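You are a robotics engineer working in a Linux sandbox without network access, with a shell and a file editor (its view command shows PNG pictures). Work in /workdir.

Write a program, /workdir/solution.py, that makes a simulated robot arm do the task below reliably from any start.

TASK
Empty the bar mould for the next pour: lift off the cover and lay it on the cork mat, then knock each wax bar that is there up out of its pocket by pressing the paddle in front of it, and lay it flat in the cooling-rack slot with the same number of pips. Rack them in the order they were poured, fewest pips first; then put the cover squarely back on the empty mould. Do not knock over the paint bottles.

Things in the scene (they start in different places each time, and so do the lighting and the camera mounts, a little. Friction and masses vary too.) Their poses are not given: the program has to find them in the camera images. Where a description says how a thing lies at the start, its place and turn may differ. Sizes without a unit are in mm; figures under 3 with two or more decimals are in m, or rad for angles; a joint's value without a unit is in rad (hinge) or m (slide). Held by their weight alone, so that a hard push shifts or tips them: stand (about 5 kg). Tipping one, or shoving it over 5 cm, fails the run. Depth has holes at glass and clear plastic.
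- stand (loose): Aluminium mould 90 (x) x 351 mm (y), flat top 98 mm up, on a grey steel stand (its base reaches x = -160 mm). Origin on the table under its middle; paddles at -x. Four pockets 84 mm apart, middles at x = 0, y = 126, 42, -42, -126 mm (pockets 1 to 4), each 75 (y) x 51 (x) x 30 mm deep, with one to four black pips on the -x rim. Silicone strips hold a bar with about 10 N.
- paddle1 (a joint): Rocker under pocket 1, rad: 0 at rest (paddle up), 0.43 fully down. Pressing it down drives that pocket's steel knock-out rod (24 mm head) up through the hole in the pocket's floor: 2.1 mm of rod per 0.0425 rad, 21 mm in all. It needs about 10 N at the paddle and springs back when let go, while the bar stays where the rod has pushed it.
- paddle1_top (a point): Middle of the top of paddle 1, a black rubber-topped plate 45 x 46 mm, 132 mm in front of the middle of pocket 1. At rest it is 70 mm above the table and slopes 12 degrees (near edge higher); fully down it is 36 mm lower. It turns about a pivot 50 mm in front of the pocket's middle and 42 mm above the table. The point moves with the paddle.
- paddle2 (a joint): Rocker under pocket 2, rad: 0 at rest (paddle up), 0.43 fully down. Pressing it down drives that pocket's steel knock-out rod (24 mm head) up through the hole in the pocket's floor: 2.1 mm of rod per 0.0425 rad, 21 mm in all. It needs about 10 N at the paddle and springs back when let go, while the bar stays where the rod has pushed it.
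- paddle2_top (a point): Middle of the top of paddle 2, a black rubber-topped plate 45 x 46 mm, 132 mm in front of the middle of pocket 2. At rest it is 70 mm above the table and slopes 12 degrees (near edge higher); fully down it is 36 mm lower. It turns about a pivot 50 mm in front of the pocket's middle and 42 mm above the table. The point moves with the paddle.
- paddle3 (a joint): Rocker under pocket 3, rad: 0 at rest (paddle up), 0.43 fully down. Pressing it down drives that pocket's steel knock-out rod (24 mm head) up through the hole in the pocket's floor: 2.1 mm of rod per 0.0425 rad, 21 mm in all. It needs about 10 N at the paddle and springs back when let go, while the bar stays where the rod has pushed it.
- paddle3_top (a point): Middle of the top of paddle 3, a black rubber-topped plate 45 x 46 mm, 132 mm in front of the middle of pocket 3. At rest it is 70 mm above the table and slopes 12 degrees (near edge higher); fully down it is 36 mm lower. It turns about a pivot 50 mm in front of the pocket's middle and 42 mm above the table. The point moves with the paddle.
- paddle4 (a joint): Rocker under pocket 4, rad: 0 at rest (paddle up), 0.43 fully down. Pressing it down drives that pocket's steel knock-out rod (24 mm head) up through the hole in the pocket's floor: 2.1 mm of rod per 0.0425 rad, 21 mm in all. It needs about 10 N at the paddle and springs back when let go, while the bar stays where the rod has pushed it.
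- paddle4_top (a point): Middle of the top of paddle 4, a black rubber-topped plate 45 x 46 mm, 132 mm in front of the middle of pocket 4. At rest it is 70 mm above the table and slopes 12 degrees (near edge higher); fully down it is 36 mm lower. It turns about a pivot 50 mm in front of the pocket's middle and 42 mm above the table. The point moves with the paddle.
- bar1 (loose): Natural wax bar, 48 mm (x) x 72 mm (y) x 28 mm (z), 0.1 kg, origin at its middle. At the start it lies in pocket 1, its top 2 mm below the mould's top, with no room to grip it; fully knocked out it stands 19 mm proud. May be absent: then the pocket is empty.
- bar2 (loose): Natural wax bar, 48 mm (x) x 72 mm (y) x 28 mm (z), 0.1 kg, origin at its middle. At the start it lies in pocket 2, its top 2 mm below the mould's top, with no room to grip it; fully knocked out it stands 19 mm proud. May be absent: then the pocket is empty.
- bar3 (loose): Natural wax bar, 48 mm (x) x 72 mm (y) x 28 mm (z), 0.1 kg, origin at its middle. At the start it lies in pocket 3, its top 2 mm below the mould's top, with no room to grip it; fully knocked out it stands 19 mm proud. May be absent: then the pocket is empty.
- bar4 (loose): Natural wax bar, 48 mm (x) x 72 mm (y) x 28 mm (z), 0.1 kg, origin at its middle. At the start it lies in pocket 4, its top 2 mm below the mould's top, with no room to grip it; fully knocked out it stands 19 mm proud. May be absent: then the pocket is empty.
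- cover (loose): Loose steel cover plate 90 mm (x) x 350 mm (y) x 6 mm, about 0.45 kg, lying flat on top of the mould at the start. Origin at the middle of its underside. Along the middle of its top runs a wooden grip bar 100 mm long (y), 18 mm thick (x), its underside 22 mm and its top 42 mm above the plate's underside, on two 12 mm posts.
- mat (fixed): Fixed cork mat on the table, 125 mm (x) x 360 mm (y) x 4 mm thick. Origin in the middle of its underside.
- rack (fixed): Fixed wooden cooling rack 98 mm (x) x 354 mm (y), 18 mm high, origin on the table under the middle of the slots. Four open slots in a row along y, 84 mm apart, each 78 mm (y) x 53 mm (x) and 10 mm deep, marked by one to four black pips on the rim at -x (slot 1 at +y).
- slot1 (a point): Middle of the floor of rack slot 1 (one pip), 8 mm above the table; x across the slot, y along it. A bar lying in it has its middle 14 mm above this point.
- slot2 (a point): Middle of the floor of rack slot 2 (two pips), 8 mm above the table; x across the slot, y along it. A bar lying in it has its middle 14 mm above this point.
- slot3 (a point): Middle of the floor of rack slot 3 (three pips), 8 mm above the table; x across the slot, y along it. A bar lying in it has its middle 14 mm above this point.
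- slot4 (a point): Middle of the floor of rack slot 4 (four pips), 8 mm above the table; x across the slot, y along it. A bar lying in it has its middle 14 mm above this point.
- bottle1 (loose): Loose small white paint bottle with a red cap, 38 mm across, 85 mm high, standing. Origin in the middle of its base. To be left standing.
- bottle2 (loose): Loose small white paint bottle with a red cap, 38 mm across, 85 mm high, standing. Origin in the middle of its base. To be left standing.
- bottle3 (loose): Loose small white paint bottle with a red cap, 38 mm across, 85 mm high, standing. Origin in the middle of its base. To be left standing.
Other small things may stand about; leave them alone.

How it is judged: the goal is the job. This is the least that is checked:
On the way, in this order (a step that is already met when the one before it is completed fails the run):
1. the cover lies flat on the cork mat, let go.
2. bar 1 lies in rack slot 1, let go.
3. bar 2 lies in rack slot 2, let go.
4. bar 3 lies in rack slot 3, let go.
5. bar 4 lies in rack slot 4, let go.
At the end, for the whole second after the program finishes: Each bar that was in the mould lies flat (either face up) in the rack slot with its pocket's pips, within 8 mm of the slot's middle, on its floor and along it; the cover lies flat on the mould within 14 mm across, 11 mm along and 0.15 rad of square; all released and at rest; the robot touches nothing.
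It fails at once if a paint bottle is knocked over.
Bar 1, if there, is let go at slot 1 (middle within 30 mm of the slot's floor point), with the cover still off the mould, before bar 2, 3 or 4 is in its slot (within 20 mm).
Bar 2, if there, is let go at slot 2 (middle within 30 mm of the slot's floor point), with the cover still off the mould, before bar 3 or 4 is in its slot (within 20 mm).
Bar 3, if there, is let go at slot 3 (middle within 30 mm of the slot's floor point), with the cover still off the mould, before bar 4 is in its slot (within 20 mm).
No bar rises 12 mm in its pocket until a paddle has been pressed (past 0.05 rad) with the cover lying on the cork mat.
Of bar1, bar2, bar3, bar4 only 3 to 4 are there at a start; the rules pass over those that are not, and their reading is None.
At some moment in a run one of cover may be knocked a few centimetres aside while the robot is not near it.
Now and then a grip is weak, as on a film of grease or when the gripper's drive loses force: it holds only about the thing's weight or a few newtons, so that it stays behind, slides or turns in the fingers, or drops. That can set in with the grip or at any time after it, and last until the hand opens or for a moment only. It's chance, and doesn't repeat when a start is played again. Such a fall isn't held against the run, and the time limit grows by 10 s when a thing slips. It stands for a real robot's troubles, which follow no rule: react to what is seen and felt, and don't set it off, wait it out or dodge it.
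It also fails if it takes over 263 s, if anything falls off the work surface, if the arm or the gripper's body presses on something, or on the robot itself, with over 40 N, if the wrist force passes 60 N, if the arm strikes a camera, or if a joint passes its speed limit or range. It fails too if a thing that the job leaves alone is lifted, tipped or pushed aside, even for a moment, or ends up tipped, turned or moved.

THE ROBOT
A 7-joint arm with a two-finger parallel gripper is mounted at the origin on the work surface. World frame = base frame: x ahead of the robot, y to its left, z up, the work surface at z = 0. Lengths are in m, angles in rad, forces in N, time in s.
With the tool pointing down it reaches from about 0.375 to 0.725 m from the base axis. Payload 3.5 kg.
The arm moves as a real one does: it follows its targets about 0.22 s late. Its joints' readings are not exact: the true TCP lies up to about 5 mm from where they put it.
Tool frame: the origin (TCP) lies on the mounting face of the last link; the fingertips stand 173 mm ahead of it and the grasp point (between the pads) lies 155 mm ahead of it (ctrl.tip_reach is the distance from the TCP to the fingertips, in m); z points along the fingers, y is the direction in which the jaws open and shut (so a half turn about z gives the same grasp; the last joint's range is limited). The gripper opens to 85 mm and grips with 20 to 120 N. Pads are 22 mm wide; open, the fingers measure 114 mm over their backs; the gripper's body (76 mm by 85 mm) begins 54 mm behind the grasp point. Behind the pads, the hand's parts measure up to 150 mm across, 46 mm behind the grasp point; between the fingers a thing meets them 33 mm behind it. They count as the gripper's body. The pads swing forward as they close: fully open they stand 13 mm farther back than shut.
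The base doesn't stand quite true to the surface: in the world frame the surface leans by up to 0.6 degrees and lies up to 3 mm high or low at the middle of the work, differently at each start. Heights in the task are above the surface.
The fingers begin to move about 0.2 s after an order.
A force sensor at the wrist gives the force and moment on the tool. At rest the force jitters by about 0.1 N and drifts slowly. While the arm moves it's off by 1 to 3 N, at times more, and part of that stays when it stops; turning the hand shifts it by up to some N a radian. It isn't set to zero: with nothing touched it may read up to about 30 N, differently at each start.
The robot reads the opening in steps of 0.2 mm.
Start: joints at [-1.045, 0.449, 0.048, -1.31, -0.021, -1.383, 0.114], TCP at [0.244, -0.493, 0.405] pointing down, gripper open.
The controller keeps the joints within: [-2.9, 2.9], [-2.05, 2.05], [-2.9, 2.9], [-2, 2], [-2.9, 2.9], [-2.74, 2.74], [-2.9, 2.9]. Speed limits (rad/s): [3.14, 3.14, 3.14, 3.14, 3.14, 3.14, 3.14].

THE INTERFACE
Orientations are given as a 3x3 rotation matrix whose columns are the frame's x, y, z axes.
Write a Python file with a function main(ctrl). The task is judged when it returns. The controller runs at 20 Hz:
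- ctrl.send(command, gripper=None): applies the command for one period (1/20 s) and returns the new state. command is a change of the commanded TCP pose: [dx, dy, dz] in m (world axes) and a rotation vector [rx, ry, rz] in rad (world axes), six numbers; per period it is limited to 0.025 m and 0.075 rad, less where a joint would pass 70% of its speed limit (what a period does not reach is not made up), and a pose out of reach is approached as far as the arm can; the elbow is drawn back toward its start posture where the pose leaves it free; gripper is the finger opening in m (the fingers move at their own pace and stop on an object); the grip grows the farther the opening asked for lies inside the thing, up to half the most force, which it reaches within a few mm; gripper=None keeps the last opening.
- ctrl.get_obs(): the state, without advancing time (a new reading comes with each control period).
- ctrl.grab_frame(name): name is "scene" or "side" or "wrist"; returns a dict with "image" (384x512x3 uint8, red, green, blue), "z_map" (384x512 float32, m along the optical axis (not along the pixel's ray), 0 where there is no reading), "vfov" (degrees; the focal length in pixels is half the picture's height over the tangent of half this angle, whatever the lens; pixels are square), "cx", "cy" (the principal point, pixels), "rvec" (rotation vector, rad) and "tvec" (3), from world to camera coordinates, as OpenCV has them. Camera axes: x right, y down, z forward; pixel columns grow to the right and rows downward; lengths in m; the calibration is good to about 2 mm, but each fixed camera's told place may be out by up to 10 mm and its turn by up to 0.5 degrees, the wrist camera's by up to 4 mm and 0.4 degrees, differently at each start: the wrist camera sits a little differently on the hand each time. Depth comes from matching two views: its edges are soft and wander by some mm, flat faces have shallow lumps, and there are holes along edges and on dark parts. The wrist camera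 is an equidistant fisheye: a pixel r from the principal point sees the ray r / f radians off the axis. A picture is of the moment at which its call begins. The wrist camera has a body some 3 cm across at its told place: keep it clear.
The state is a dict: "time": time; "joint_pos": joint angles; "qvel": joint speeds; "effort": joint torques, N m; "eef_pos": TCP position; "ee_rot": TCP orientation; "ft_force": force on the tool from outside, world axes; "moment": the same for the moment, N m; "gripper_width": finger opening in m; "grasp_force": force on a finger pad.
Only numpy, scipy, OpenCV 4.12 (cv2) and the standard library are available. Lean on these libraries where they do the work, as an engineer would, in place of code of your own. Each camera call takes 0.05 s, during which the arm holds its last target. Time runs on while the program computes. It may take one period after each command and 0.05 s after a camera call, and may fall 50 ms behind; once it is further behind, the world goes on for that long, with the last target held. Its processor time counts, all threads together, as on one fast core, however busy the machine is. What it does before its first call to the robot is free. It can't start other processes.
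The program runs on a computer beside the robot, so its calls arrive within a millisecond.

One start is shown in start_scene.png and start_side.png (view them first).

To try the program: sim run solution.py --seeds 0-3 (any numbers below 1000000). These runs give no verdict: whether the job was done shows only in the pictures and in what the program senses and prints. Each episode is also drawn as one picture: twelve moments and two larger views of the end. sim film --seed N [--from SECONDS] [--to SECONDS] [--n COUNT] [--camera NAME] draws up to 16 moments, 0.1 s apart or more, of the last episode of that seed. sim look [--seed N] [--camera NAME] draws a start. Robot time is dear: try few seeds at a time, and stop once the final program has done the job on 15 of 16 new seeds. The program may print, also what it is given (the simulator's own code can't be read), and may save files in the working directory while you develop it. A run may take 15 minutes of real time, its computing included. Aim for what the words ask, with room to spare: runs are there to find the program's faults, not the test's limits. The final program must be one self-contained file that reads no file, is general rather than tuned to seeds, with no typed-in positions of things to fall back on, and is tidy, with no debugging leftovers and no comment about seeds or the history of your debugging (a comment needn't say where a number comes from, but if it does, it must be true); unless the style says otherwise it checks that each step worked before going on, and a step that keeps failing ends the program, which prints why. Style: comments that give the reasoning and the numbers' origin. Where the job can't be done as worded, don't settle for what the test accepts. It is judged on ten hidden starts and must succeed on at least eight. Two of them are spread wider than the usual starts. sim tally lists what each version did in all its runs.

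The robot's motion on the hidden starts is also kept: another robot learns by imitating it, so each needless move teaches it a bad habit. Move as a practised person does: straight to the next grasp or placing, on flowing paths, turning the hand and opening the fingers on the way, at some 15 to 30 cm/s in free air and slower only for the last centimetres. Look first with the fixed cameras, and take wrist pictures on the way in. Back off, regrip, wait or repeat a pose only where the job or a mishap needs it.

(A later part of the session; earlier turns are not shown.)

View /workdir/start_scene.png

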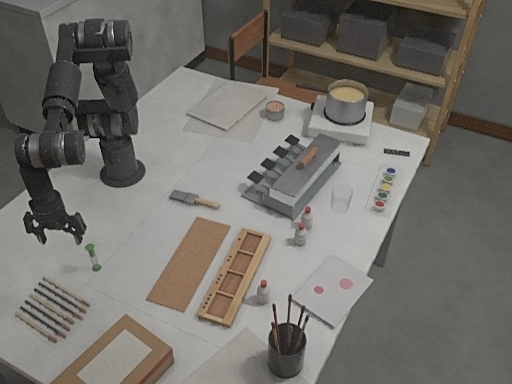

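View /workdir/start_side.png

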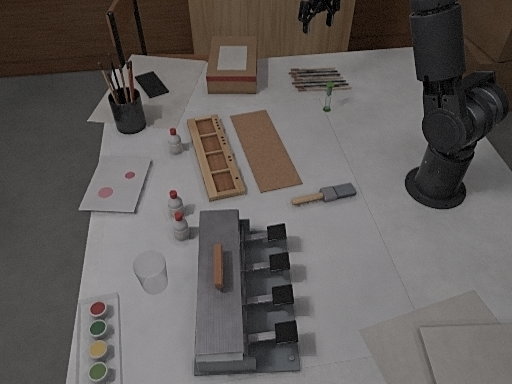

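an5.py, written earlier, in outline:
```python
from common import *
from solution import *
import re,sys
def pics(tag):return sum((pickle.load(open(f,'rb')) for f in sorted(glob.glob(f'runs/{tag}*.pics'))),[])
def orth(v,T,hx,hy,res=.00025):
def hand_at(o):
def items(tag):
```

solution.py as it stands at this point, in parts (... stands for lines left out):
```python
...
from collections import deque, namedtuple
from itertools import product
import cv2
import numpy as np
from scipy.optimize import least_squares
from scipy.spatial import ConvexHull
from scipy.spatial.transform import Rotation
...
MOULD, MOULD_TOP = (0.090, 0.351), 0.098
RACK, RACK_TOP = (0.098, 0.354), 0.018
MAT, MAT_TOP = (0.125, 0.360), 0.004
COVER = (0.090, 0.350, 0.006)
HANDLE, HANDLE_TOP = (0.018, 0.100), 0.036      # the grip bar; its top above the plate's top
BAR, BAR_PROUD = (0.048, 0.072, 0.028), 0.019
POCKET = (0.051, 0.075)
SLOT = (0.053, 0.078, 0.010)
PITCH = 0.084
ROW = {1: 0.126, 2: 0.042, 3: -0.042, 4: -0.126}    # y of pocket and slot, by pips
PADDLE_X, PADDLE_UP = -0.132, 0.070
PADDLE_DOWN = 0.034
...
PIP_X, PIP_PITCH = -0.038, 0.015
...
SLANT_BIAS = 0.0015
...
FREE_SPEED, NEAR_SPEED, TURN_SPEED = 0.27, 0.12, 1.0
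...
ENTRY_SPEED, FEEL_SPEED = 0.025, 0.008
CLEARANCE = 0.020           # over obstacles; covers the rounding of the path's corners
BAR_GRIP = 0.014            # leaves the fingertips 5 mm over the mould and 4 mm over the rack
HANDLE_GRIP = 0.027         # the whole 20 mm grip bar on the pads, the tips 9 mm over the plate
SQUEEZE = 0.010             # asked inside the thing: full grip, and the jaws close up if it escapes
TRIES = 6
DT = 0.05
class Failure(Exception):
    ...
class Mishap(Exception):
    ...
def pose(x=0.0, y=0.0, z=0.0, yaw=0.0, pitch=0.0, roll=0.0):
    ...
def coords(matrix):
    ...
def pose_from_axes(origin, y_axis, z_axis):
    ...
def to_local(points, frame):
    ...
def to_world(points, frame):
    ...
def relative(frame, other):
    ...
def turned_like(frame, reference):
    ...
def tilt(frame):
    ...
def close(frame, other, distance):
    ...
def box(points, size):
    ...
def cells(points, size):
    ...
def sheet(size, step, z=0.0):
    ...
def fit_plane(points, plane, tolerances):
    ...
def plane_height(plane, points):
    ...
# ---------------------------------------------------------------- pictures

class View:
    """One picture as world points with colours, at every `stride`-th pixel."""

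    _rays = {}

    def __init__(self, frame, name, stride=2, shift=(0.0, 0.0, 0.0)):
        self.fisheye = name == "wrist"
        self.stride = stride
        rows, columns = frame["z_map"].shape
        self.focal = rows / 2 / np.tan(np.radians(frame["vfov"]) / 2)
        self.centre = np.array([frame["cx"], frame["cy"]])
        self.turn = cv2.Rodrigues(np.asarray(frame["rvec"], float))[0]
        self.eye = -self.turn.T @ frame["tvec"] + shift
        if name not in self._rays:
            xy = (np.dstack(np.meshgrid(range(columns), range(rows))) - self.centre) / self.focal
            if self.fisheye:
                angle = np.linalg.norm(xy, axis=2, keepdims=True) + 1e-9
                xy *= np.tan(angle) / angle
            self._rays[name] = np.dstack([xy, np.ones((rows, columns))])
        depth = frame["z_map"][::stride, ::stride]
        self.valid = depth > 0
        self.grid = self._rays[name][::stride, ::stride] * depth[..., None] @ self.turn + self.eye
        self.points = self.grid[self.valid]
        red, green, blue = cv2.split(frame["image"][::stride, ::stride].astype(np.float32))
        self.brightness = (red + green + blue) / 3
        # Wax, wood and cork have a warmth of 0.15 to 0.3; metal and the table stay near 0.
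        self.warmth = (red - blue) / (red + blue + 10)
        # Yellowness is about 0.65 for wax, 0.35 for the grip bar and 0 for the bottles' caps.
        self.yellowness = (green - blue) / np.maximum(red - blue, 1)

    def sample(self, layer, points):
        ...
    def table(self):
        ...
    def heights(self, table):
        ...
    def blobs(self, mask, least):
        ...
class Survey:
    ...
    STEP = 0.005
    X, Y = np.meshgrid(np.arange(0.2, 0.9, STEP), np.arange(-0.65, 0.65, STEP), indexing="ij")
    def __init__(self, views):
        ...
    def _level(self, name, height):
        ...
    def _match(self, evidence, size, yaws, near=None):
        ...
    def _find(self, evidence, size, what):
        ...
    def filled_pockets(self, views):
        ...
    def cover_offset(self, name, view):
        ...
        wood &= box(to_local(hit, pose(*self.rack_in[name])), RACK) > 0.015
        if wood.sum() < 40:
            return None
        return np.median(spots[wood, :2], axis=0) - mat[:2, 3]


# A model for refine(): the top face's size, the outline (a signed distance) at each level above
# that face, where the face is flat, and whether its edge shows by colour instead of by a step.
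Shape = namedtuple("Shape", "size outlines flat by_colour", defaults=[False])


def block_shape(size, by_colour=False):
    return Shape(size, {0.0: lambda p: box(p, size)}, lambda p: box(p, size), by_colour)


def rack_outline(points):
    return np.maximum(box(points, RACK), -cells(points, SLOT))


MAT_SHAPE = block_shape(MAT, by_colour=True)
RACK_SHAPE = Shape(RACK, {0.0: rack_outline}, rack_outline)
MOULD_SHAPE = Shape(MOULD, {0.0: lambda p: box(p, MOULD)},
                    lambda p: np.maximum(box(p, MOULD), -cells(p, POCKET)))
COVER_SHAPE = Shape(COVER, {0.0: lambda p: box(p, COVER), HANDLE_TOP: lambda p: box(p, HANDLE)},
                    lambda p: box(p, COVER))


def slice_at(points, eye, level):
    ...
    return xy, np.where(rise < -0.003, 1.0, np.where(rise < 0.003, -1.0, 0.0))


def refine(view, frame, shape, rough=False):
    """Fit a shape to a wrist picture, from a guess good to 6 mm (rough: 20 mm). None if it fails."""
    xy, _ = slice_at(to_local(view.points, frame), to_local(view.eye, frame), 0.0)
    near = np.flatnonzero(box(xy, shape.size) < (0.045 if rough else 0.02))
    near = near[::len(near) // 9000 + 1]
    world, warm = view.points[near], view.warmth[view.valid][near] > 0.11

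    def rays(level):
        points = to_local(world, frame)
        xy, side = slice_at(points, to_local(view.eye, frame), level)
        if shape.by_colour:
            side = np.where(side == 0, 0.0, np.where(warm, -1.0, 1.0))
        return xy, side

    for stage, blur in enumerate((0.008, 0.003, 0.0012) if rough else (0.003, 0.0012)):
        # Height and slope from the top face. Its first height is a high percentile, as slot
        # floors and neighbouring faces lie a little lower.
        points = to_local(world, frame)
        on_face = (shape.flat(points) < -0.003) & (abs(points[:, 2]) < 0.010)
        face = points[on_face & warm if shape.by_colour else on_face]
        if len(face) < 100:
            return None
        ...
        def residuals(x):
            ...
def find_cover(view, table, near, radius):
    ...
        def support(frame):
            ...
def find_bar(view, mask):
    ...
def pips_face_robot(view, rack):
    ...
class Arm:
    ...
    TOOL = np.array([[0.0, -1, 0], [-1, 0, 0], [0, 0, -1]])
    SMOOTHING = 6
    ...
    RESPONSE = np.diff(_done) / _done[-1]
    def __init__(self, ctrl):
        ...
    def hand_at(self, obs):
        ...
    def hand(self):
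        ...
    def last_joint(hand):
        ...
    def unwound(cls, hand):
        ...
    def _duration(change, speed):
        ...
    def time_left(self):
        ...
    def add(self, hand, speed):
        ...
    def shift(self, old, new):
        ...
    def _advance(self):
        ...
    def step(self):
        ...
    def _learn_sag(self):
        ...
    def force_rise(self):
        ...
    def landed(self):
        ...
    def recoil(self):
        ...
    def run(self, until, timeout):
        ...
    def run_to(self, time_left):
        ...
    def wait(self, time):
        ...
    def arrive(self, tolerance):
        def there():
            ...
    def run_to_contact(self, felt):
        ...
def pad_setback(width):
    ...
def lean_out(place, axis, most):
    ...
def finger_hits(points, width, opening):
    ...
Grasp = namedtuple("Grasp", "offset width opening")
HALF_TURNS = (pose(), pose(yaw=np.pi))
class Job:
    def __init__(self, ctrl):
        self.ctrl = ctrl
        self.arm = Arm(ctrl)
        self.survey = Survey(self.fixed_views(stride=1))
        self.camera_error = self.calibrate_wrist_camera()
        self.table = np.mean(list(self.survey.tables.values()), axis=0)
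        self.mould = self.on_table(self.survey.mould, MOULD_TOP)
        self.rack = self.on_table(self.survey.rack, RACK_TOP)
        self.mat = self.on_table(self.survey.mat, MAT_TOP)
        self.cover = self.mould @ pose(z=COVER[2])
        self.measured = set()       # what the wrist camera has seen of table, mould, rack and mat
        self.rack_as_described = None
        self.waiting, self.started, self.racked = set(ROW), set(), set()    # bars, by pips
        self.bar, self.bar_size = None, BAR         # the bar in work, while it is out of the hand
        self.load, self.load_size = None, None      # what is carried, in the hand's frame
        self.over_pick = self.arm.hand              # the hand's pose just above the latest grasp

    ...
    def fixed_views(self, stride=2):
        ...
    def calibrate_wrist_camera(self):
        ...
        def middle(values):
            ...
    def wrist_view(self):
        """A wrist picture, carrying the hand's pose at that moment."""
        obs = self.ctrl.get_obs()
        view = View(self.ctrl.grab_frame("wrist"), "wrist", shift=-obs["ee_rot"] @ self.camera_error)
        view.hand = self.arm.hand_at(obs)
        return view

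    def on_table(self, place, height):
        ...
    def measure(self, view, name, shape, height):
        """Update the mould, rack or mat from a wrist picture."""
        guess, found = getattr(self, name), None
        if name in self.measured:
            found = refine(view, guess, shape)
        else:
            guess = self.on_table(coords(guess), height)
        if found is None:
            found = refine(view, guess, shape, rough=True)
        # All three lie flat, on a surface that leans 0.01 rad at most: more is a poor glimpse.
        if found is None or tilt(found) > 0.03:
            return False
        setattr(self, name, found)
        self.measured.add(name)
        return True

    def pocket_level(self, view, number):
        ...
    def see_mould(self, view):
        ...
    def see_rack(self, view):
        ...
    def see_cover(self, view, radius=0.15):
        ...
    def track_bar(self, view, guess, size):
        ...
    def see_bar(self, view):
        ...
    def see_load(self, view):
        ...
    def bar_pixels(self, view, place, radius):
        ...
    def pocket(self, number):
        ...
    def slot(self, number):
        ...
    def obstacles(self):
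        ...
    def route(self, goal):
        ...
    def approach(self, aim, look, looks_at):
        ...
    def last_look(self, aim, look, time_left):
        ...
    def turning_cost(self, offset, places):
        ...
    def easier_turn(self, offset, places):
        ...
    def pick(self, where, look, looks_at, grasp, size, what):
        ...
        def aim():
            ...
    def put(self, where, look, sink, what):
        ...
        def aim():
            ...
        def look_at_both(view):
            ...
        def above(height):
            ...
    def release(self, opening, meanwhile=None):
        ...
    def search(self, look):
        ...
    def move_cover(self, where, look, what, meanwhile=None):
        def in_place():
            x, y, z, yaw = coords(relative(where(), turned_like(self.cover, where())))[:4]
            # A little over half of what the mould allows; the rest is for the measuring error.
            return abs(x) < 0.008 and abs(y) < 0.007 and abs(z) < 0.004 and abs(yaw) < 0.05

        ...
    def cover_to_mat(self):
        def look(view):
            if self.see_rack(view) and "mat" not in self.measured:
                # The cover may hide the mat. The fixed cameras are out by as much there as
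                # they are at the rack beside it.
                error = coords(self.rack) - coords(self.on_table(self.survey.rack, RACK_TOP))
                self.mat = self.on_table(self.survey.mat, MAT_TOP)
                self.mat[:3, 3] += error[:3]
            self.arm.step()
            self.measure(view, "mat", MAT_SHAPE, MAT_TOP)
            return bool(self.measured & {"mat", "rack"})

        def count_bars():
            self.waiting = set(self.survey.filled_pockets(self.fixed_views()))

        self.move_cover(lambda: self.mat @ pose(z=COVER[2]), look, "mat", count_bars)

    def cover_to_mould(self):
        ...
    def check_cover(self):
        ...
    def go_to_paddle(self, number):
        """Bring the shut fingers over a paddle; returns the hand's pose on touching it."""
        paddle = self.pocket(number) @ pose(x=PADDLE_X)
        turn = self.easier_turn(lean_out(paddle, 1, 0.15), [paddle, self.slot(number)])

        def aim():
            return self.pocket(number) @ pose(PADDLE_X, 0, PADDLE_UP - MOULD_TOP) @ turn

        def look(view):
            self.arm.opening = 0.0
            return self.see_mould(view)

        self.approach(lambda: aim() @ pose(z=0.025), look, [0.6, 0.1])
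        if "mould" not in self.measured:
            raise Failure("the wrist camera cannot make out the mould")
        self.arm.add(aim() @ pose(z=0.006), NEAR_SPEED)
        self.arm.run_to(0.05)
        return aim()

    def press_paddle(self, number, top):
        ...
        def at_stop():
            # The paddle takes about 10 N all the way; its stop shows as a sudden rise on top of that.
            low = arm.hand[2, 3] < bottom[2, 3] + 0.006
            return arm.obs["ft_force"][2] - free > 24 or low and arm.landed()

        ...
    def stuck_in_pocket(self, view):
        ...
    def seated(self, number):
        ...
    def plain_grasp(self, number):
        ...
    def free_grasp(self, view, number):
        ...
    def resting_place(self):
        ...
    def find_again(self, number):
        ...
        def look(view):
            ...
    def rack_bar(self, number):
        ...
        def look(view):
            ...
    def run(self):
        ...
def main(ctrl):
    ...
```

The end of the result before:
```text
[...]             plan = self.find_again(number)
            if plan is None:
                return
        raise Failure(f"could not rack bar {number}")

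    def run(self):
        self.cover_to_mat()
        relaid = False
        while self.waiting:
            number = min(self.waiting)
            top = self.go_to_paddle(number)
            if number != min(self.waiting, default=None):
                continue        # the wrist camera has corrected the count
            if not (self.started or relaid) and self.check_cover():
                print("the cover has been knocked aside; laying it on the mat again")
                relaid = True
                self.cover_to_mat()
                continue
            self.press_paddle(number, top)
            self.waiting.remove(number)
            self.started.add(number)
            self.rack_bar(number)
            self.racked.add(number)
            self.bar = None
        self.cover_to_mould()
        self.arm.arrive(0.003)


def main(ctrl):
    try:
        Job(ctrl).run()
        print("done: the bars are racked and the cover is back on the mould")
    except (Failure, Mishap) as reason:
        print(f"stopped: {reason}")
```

```bash
cd /workdir; python3 - <<'E'
from an5 import *
for f in sorted(glob.glob('runs/*.000.pics')):
    tag=f[5:11];P=pics(tag);s=Survey({n:View(fr,n,1) for n,fr,o in P[:2]});I=list(items(tag))
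    racks=[T for n,i,v,T in I if n=='rack'];
    if len(racks)<8:continue
    r0=racks[1];g=pose(*s.mat);g[:3,3]+=r0[:3,3]-s.rack[:3];g[2,3]-=.014;g[2,3]+=(r0[2,:2]@(r0[:3,:2].T@(g[:3,3]-r0[:3,3])))
    tr=[]
    for n,i,v,T in I:
        if n in('rack','mould') and i>14 and v.hand[2,3]>.085:
            m=refine(v,g,MAT_SHAPE,True)
            if m is not None:tr.append(coords(m))
    if not tr:continue
    t=pose(*np.median(tr,0));e=lambda T:(coords(relative(t,T))[:4]*1000).round()
    seq=[];cur=g
    for n,i,v,T in I:
        if n=='load' and i<16 and to_local(T[:3,3],v.hand)[2]<0:
            m=refine(v,g,MAT_SHAPE)
            if m is not None:seq.append(e(m))
    print(tag,len(tr),(np.std(tr,0)[:2]*1000).round(1),'prior',e(g),'fits',*seq)
E
```

```text
072910 6 [0.5 0.9] prior [ 5. -0. -0.  9.] fits [ 1. -0.  1. -1.] [ 0.  0.  1. -1.]
072915 1 [0. 0.] prior [ -5.   3.   6. -23.] fits [ -3.   0.   3. -20.] [ -3.   3.   5. -20.] [ -5.   3.   5. -21.]
072935 7 [0.5 2.1] prior [-1.  1.  2. -2.] fits [ 1. -1.  0. -5.] [-4.  1.  2.  1.]
073021 9 [1.2 1.8] prior [ 0. -3.  2. -2.] fits [-1. -3.  7.  1.] [ 1. -3.  1.  0.] [ 1. -3.  1.  0.]
073647 12 [0.6 1.1] prior [-0. -2. -1. -1.] fits [ 0.  0.  0. -4.] [-1.  1. -0. -1.] [-1. -2.  1. -5.]
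074235 7 [3.3 3.2] prior [-3.  2.  3. -7.] fits [ 1.  4.  0. -1.] [ 1.  2.  1. -4.] [-2.  2.  5. -3.]
074324 5 [2.9 3.4] prior [-0. -5. -1. 19.] fits [ 1.  0. -0. -2.] [ 0.  2. -0. -3.] [-3. -5.  4. -1.]
074327 4 [5.8 3.9] prior [-3. -3.  3. 12.] fits [-3. -2.  0.  7.] [-3. -4.  1. -2.] [-4. -3.  2. -1.]
074356 4 [1.  3.7] prior [ 5. -1.  1. 12.] fits [ 1.  0. -1. -5.] [ 2. -1.  0. -6.] [ 2. -1.  3. -3.]
074809 5 [0.8 1.4] prior [ 0. -2. -0.  7.] fits [ 0.  0.  1. -3.]
074816 6 [0.6 1. ] prior [-2. -3. -1. -1.] fits [ 0.  0. -0.  1.] [-1.  0. -0. -2.] [-4. -3.  5. -4.]
074850 10 [1.1 0.7] prior [-1.  2. -1. 17.] fits [-0.  1.  0. -3.] [-2.  0.  1. -0.] [-6.  2.  6. -4.]
075007 9 [1.1 3.8] prior [-4.  1. -1. -2.] fits [-0.  1.  6. -2.] [ 2.  1.  5. -1.]
075655 2 [0.  0.6] prior [-1. -2. -1. 16.] fits [-1.  0.  1.  6.] [-1.  2.  0.  5.] [-4. -2.  3. -2.]
075703 5 [0.5 0.7] prior [ 3. -0.  1.  5.] fits [ 1. -1.  0. -0.] [ 1. -0.  1. -2.] [-2. -0.  4.  2.]
075708 4 [0.4 1.3] prior [ 0. -3.  3. 15.] fits [ 0. -1.  0.  6.] [ 0. -1.  0. -1.] [-4. -3.  5. -2.]
075717 3 [0.8 0.9] prior [2. 0. 1. 8.] fits [  3.   0.   1. -12.] [-1.  9.  1.  6.]
```

```bash
cd /workdir; python3 - <<'E'
from an5 import *
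L=[l[0] for t in('074324','075007','074235') for l in pickle.load(open(glob.glob(f'runs/{t}*.log')[0],'rb'))]
q=np.array([o['joint_pos'] for o in L]);p=np.array([o['eef_pos'] for o in L]);z=np.array([o['ee_rot'][:,2] for o in L])
r=least_squares(lambda x:np.linalg.norm(p-x[0]*z-[0,0,x[1]],axis=1)**2-x[2]-x[3]*np.cos(q[:,3])-x[4]*np.sin(q[:,3]),[.1,.2,.3,.3,0]);print(r.x,r.fun.std())
for f in sorted(glob.glob('runs/*.000.pics')):
    tag=f[5:11];R={'bar':[],'cover':[]}
    for n,i,v,T in items(tag):
        if n in R:
            sp=to_world(sheet((.03,.05),.004) if n=='bar' else sheet((.01,.08),.004,.036),T);k=abs(v.sample(v.grid[...,2],sp)-sp[:,2])<.004
            if k.sum()>20:R[n].append([np.median(v.sample(v.warmth,sp)[k]),np.median(v.sample(v.yellowness,sp)[k])])
    print(tag,*[(n,np.min(R[n],0).round(2).tolist(),np.max(R[n],0).round(2).tolist()) for n in R if R[n]])
E
python3 - <<'E'
s=open('/workdir/solution.py').read()
def rep(a,b):
    global s
    assert s.count(a)==1,a
    s=s.replace(a,b)
rep('''# that face, where the face is flat, and whether its edge shows by colour instead of by a step.
Shape = namedtuple("Shape", "size outlines flat by_colour", defaults=[False])''','''# that face, and the outline of the part of the face that is flat.
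Shape = namedtuple("Shape", "size outlines flat")''')
rep("def block_shape(size, by_colour=False):","def block_shape(size):")
rep("lambda p: box(p, size), by_colour)","lambda p: box(p, size))")
rep("MAT_SHAPE = block_shape(MAT, by_colour=True)\n","")
rep('''    near = near[::len(near) // 9000 + 1]
    world, warm = view.points[near], view.warmth[view.valid][near] > 0.11
''','''    world = view.points[near[::len(near) // 9000 + 1]]
''')
rep('''        points = to_local(world, frame)
        xy, side = slice_at(points, to_local(view.eye, frame), level)
        if shape.by_colour:
            side = np.where(side == 0, 0.0, np.where(warm, -1.0, 1.0))
        return xy, side
''','''        return slice_at(to_local(world, frame), to_local(view.eye, frame), level)
''')
rep('''        on_face = (shape.flat(points) < -0.003) & (abs(points[:, 2]) < 0.010)
        face = points[on_face & warm if shape.by_colour else on_face]
''','''        face = points[(shape.flat(points) < -0.003) & (abs(points[:, 2]) < 0.010)]
''')
a=s.index('            if self.see_rack(view) and "mat"');b=s.index('        def count_bars')
s=s[:a]+'''            # The carried cover hides the mat, but not the rack beside it, and the fixed cameras
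            # are out by as much at the one as at the other.
            if self.see_rack(view):
                error = (self.rack - self.on_table(self.survey.rack, RACK_TOP))[:3, 3]
                self.mat = pose(*error) @ self.on_table(self.survey.mat, MAT_TOP)
            return "rack" in self.measured

'''+s[b:]
rep("of table, mould, rack and mat","of table, mould and rack")
rep("Update the mould, rack or mat from","Update the mould or the rack from")
rep("# All three lie flat","# Both lie flat")
rep("abs(z) < 0.004 and abs(yaw) < 0.05","abs(z) < 0.006 and abs(yaw) < 0.05 and level")
rep('''            # A little over half''','''            level = tilt(self.cover) < 0.04
            # A little over half''')
rep('''        self.arm.add(aim() @ pose(z=0.006), NEAR_SPEED)''','''        self.arm.run(lambda: self.arm.obs["gripper_width"] < 0.035, 1.0)    # narrower than the paddle
        self.arm.add(aim() @ pose(z=0.006), NEAR_SPEED)''')
rep("# The paddle takes about 10 N all the way; its stop shows as a sudden rise on top of that.","# The paddle itself takes up to about 10 N; its stop shows as a sudden rise beyond that.")
rep('''shift=(0.0, 0.0, 0.0)):
''','''shift=(0.0, 0.0, 0.0), hand=None):
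        self.hand = hand        # for wrist pictures: the hand's pose at that moment
''')
rep('''        """A wrist picture, carrying the hand's pose at that moment."""
''','')
rep('''        view = View(self.ctrl.grab_frame("wrist"), "wrist", shift=-obs["ee_rot"] @ self.camera_error)
        view.hand = self.arm.hand_at(obs)
        return view
''','''        return View(self.ctrl.grab_frame("wrist"), "wrist",
                    shift=-obs["ee_rot"] @ self.camera_error, hand=self.arm.hand_at(obs))
''')
open('/workdir/solution.py','w').write(s)
E
```

```text
[0.1501 0.2479 0.3352 0.3218 0.0213] 0.018527370919292064
072910 ('bar', [0.12999999523162842, 0.6100000143051147], [0.1599999964237213, 0.6200000047683716]) ('cover', [0.1899999976158142, 0.3799999952316284], [0.20999999344348907, 0.38999998569488525])
072915 ('bar', [0.17000000178813934, 0.6100000143051147], [0.18000000715255737, 0.6200000047683716]) ('cover', [0.20999999344348907, 0.3700000047683716], [0.2199999988079071, 0.3700000047683716])
072935 ('bar', [0.15000000596046448, 0.6399999856948853], [0.17000000178813934, 0.6600000262260437]) ('cover', [0.18000000715255737, 0.4099999964237213], [0.20999999344348907, 0.41999998688697815])
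073021 ('bar', [0.14000000059604645, 0.5899999737739563], [0.17000000178813934, 0.6100000143051147]) ('cover', [0.18000000715255737, 0.3700000047683716], [0.2199999988079071, 0.3799999952316284])
073436 ('bar', [0.1599999964237213, 0.6200000047683716], [0.17000000178813934, 0.6200000047683716]) ('cover', [0.1599999964237213, 0.3700000047683716], [0.2199999988079071, 0.38999998569488525])
073438 ('bar', [0.17000000178813934, 0.6399999856948853], [0.17000000178813934, 0.6399999856948853]) ('cover', [0.23000000417232513, 0.3799999952316284], [0.23999999463558197, 0.38999998569488525])
073502 ('bar', [0.17000000178813934, 0.6399999856948853], [0.17000000178813934, 0.6499999761581421]) ('cover', [0.25, 0.4099999964237213], [0.27000001072883606, 0.4099999964237213])
073647 ('bar', [0.09000000357627869, 0.5899999737739563], [0.18000000715255737, 0.6299999952316284]) ('cover', [0.17000000178813934, 0.3700000047683716], [0.20999999344348907, 0.3700000047683716])
074235 ('bar', [0.1599999964237213, 0.6399999856948853], [0.18000000715255737, 0.6700000166893005]) ('cover', [0.20000000298023224, 0.3700000047683716], [0.23999999463558197, 0.3799999952316284])
074324 ('bar', [0.14000000059604645, 0.6000000238418579], [0.18000000715255737, 0.6200000047683716]) ('cover', [0.15000000596046448, 0.3700000047683716], [0.23999999463558197, 0.3799999952316284])
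074327 ('bar', [0.17000000178813934, 0.6000000238418579], [0.18000000715255737, 0.6200000047683716]) ('cover', [0.23999999463558197, 0.38999998569488525], [0.25, 0.4000000059604645])
074356 ('bar', [0.17000000178813934, 0.6200000047683716], [0.18000000715255737, 0.6499999761581421]) ('cover', [0.23000000417232513, 0.3799999952316284], [0.23999999463558197, 0.38999998569488525])
074809 ('bar', [0.1599999964237213, 0.6399999856948853], [0.17000000178813934, 0.6399999856948853]) ('cover', [0.18000000715255737, 0.3700000047683716], [0.2199999988079071, 0.38999998569488525])
074816 ('bar', [0.10999999940395355, 0.6200000047683716], [0.1599999964237213, 0.6499999761581421]) ('cover', [0.11999999731779099, 0.3700000047683716], [0.20999999344348907, 0.38999998569488525])
074850 ('bar', [0.1599999964237213, 0.6299999952316284], [0.17000000178813934, 0.6399999856948853]) ('cover', [0.25, 0.3700000047683716], [0.25999999046325684, 0.3799999952316284])
075007 ('bar', [0.15000000596046448, 0.6299999952316284], [0.1599999964237213, 0.6399999856948853]) ('cover', [0.18000000715255737, 0.36000001430511475], [0.23000000417232513, 0.3700000047683716])
075655 ('bar', [0.1599999964237213, 0.6399999856948853], [0.18000000715255737, 0.6499999761581421]) ('cover', [0.23000000417232513, 0.3799999952316284], [0.25, 0.3799999952316284])
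075703 ('bar', [0.17000000178813934, 0.6000000238418579], [0.1899999976158142, 0.6200000047683716]) ('cover', [0.25, 0.3700000047683716], [0.27000001072883606, 0.3799999952316284])
075708 ('bar', [0.15000000596046448, 0.6499999761581421], [0.1599999964237213, 0.6499999761581421]) ('cover', [0.15000000596046448, 0.3799999952316284], [0.2199999988079071, 0.3799999952316284])
075717 ('bar', [0.1599999964237213, 0.6100000143051147], [0.18000000715255737, 0.6299999952316284]) ('cover', [0.23999999463558197, 0.38999998569488525], [0.25999999046325684, 0.4000000059604645])
```

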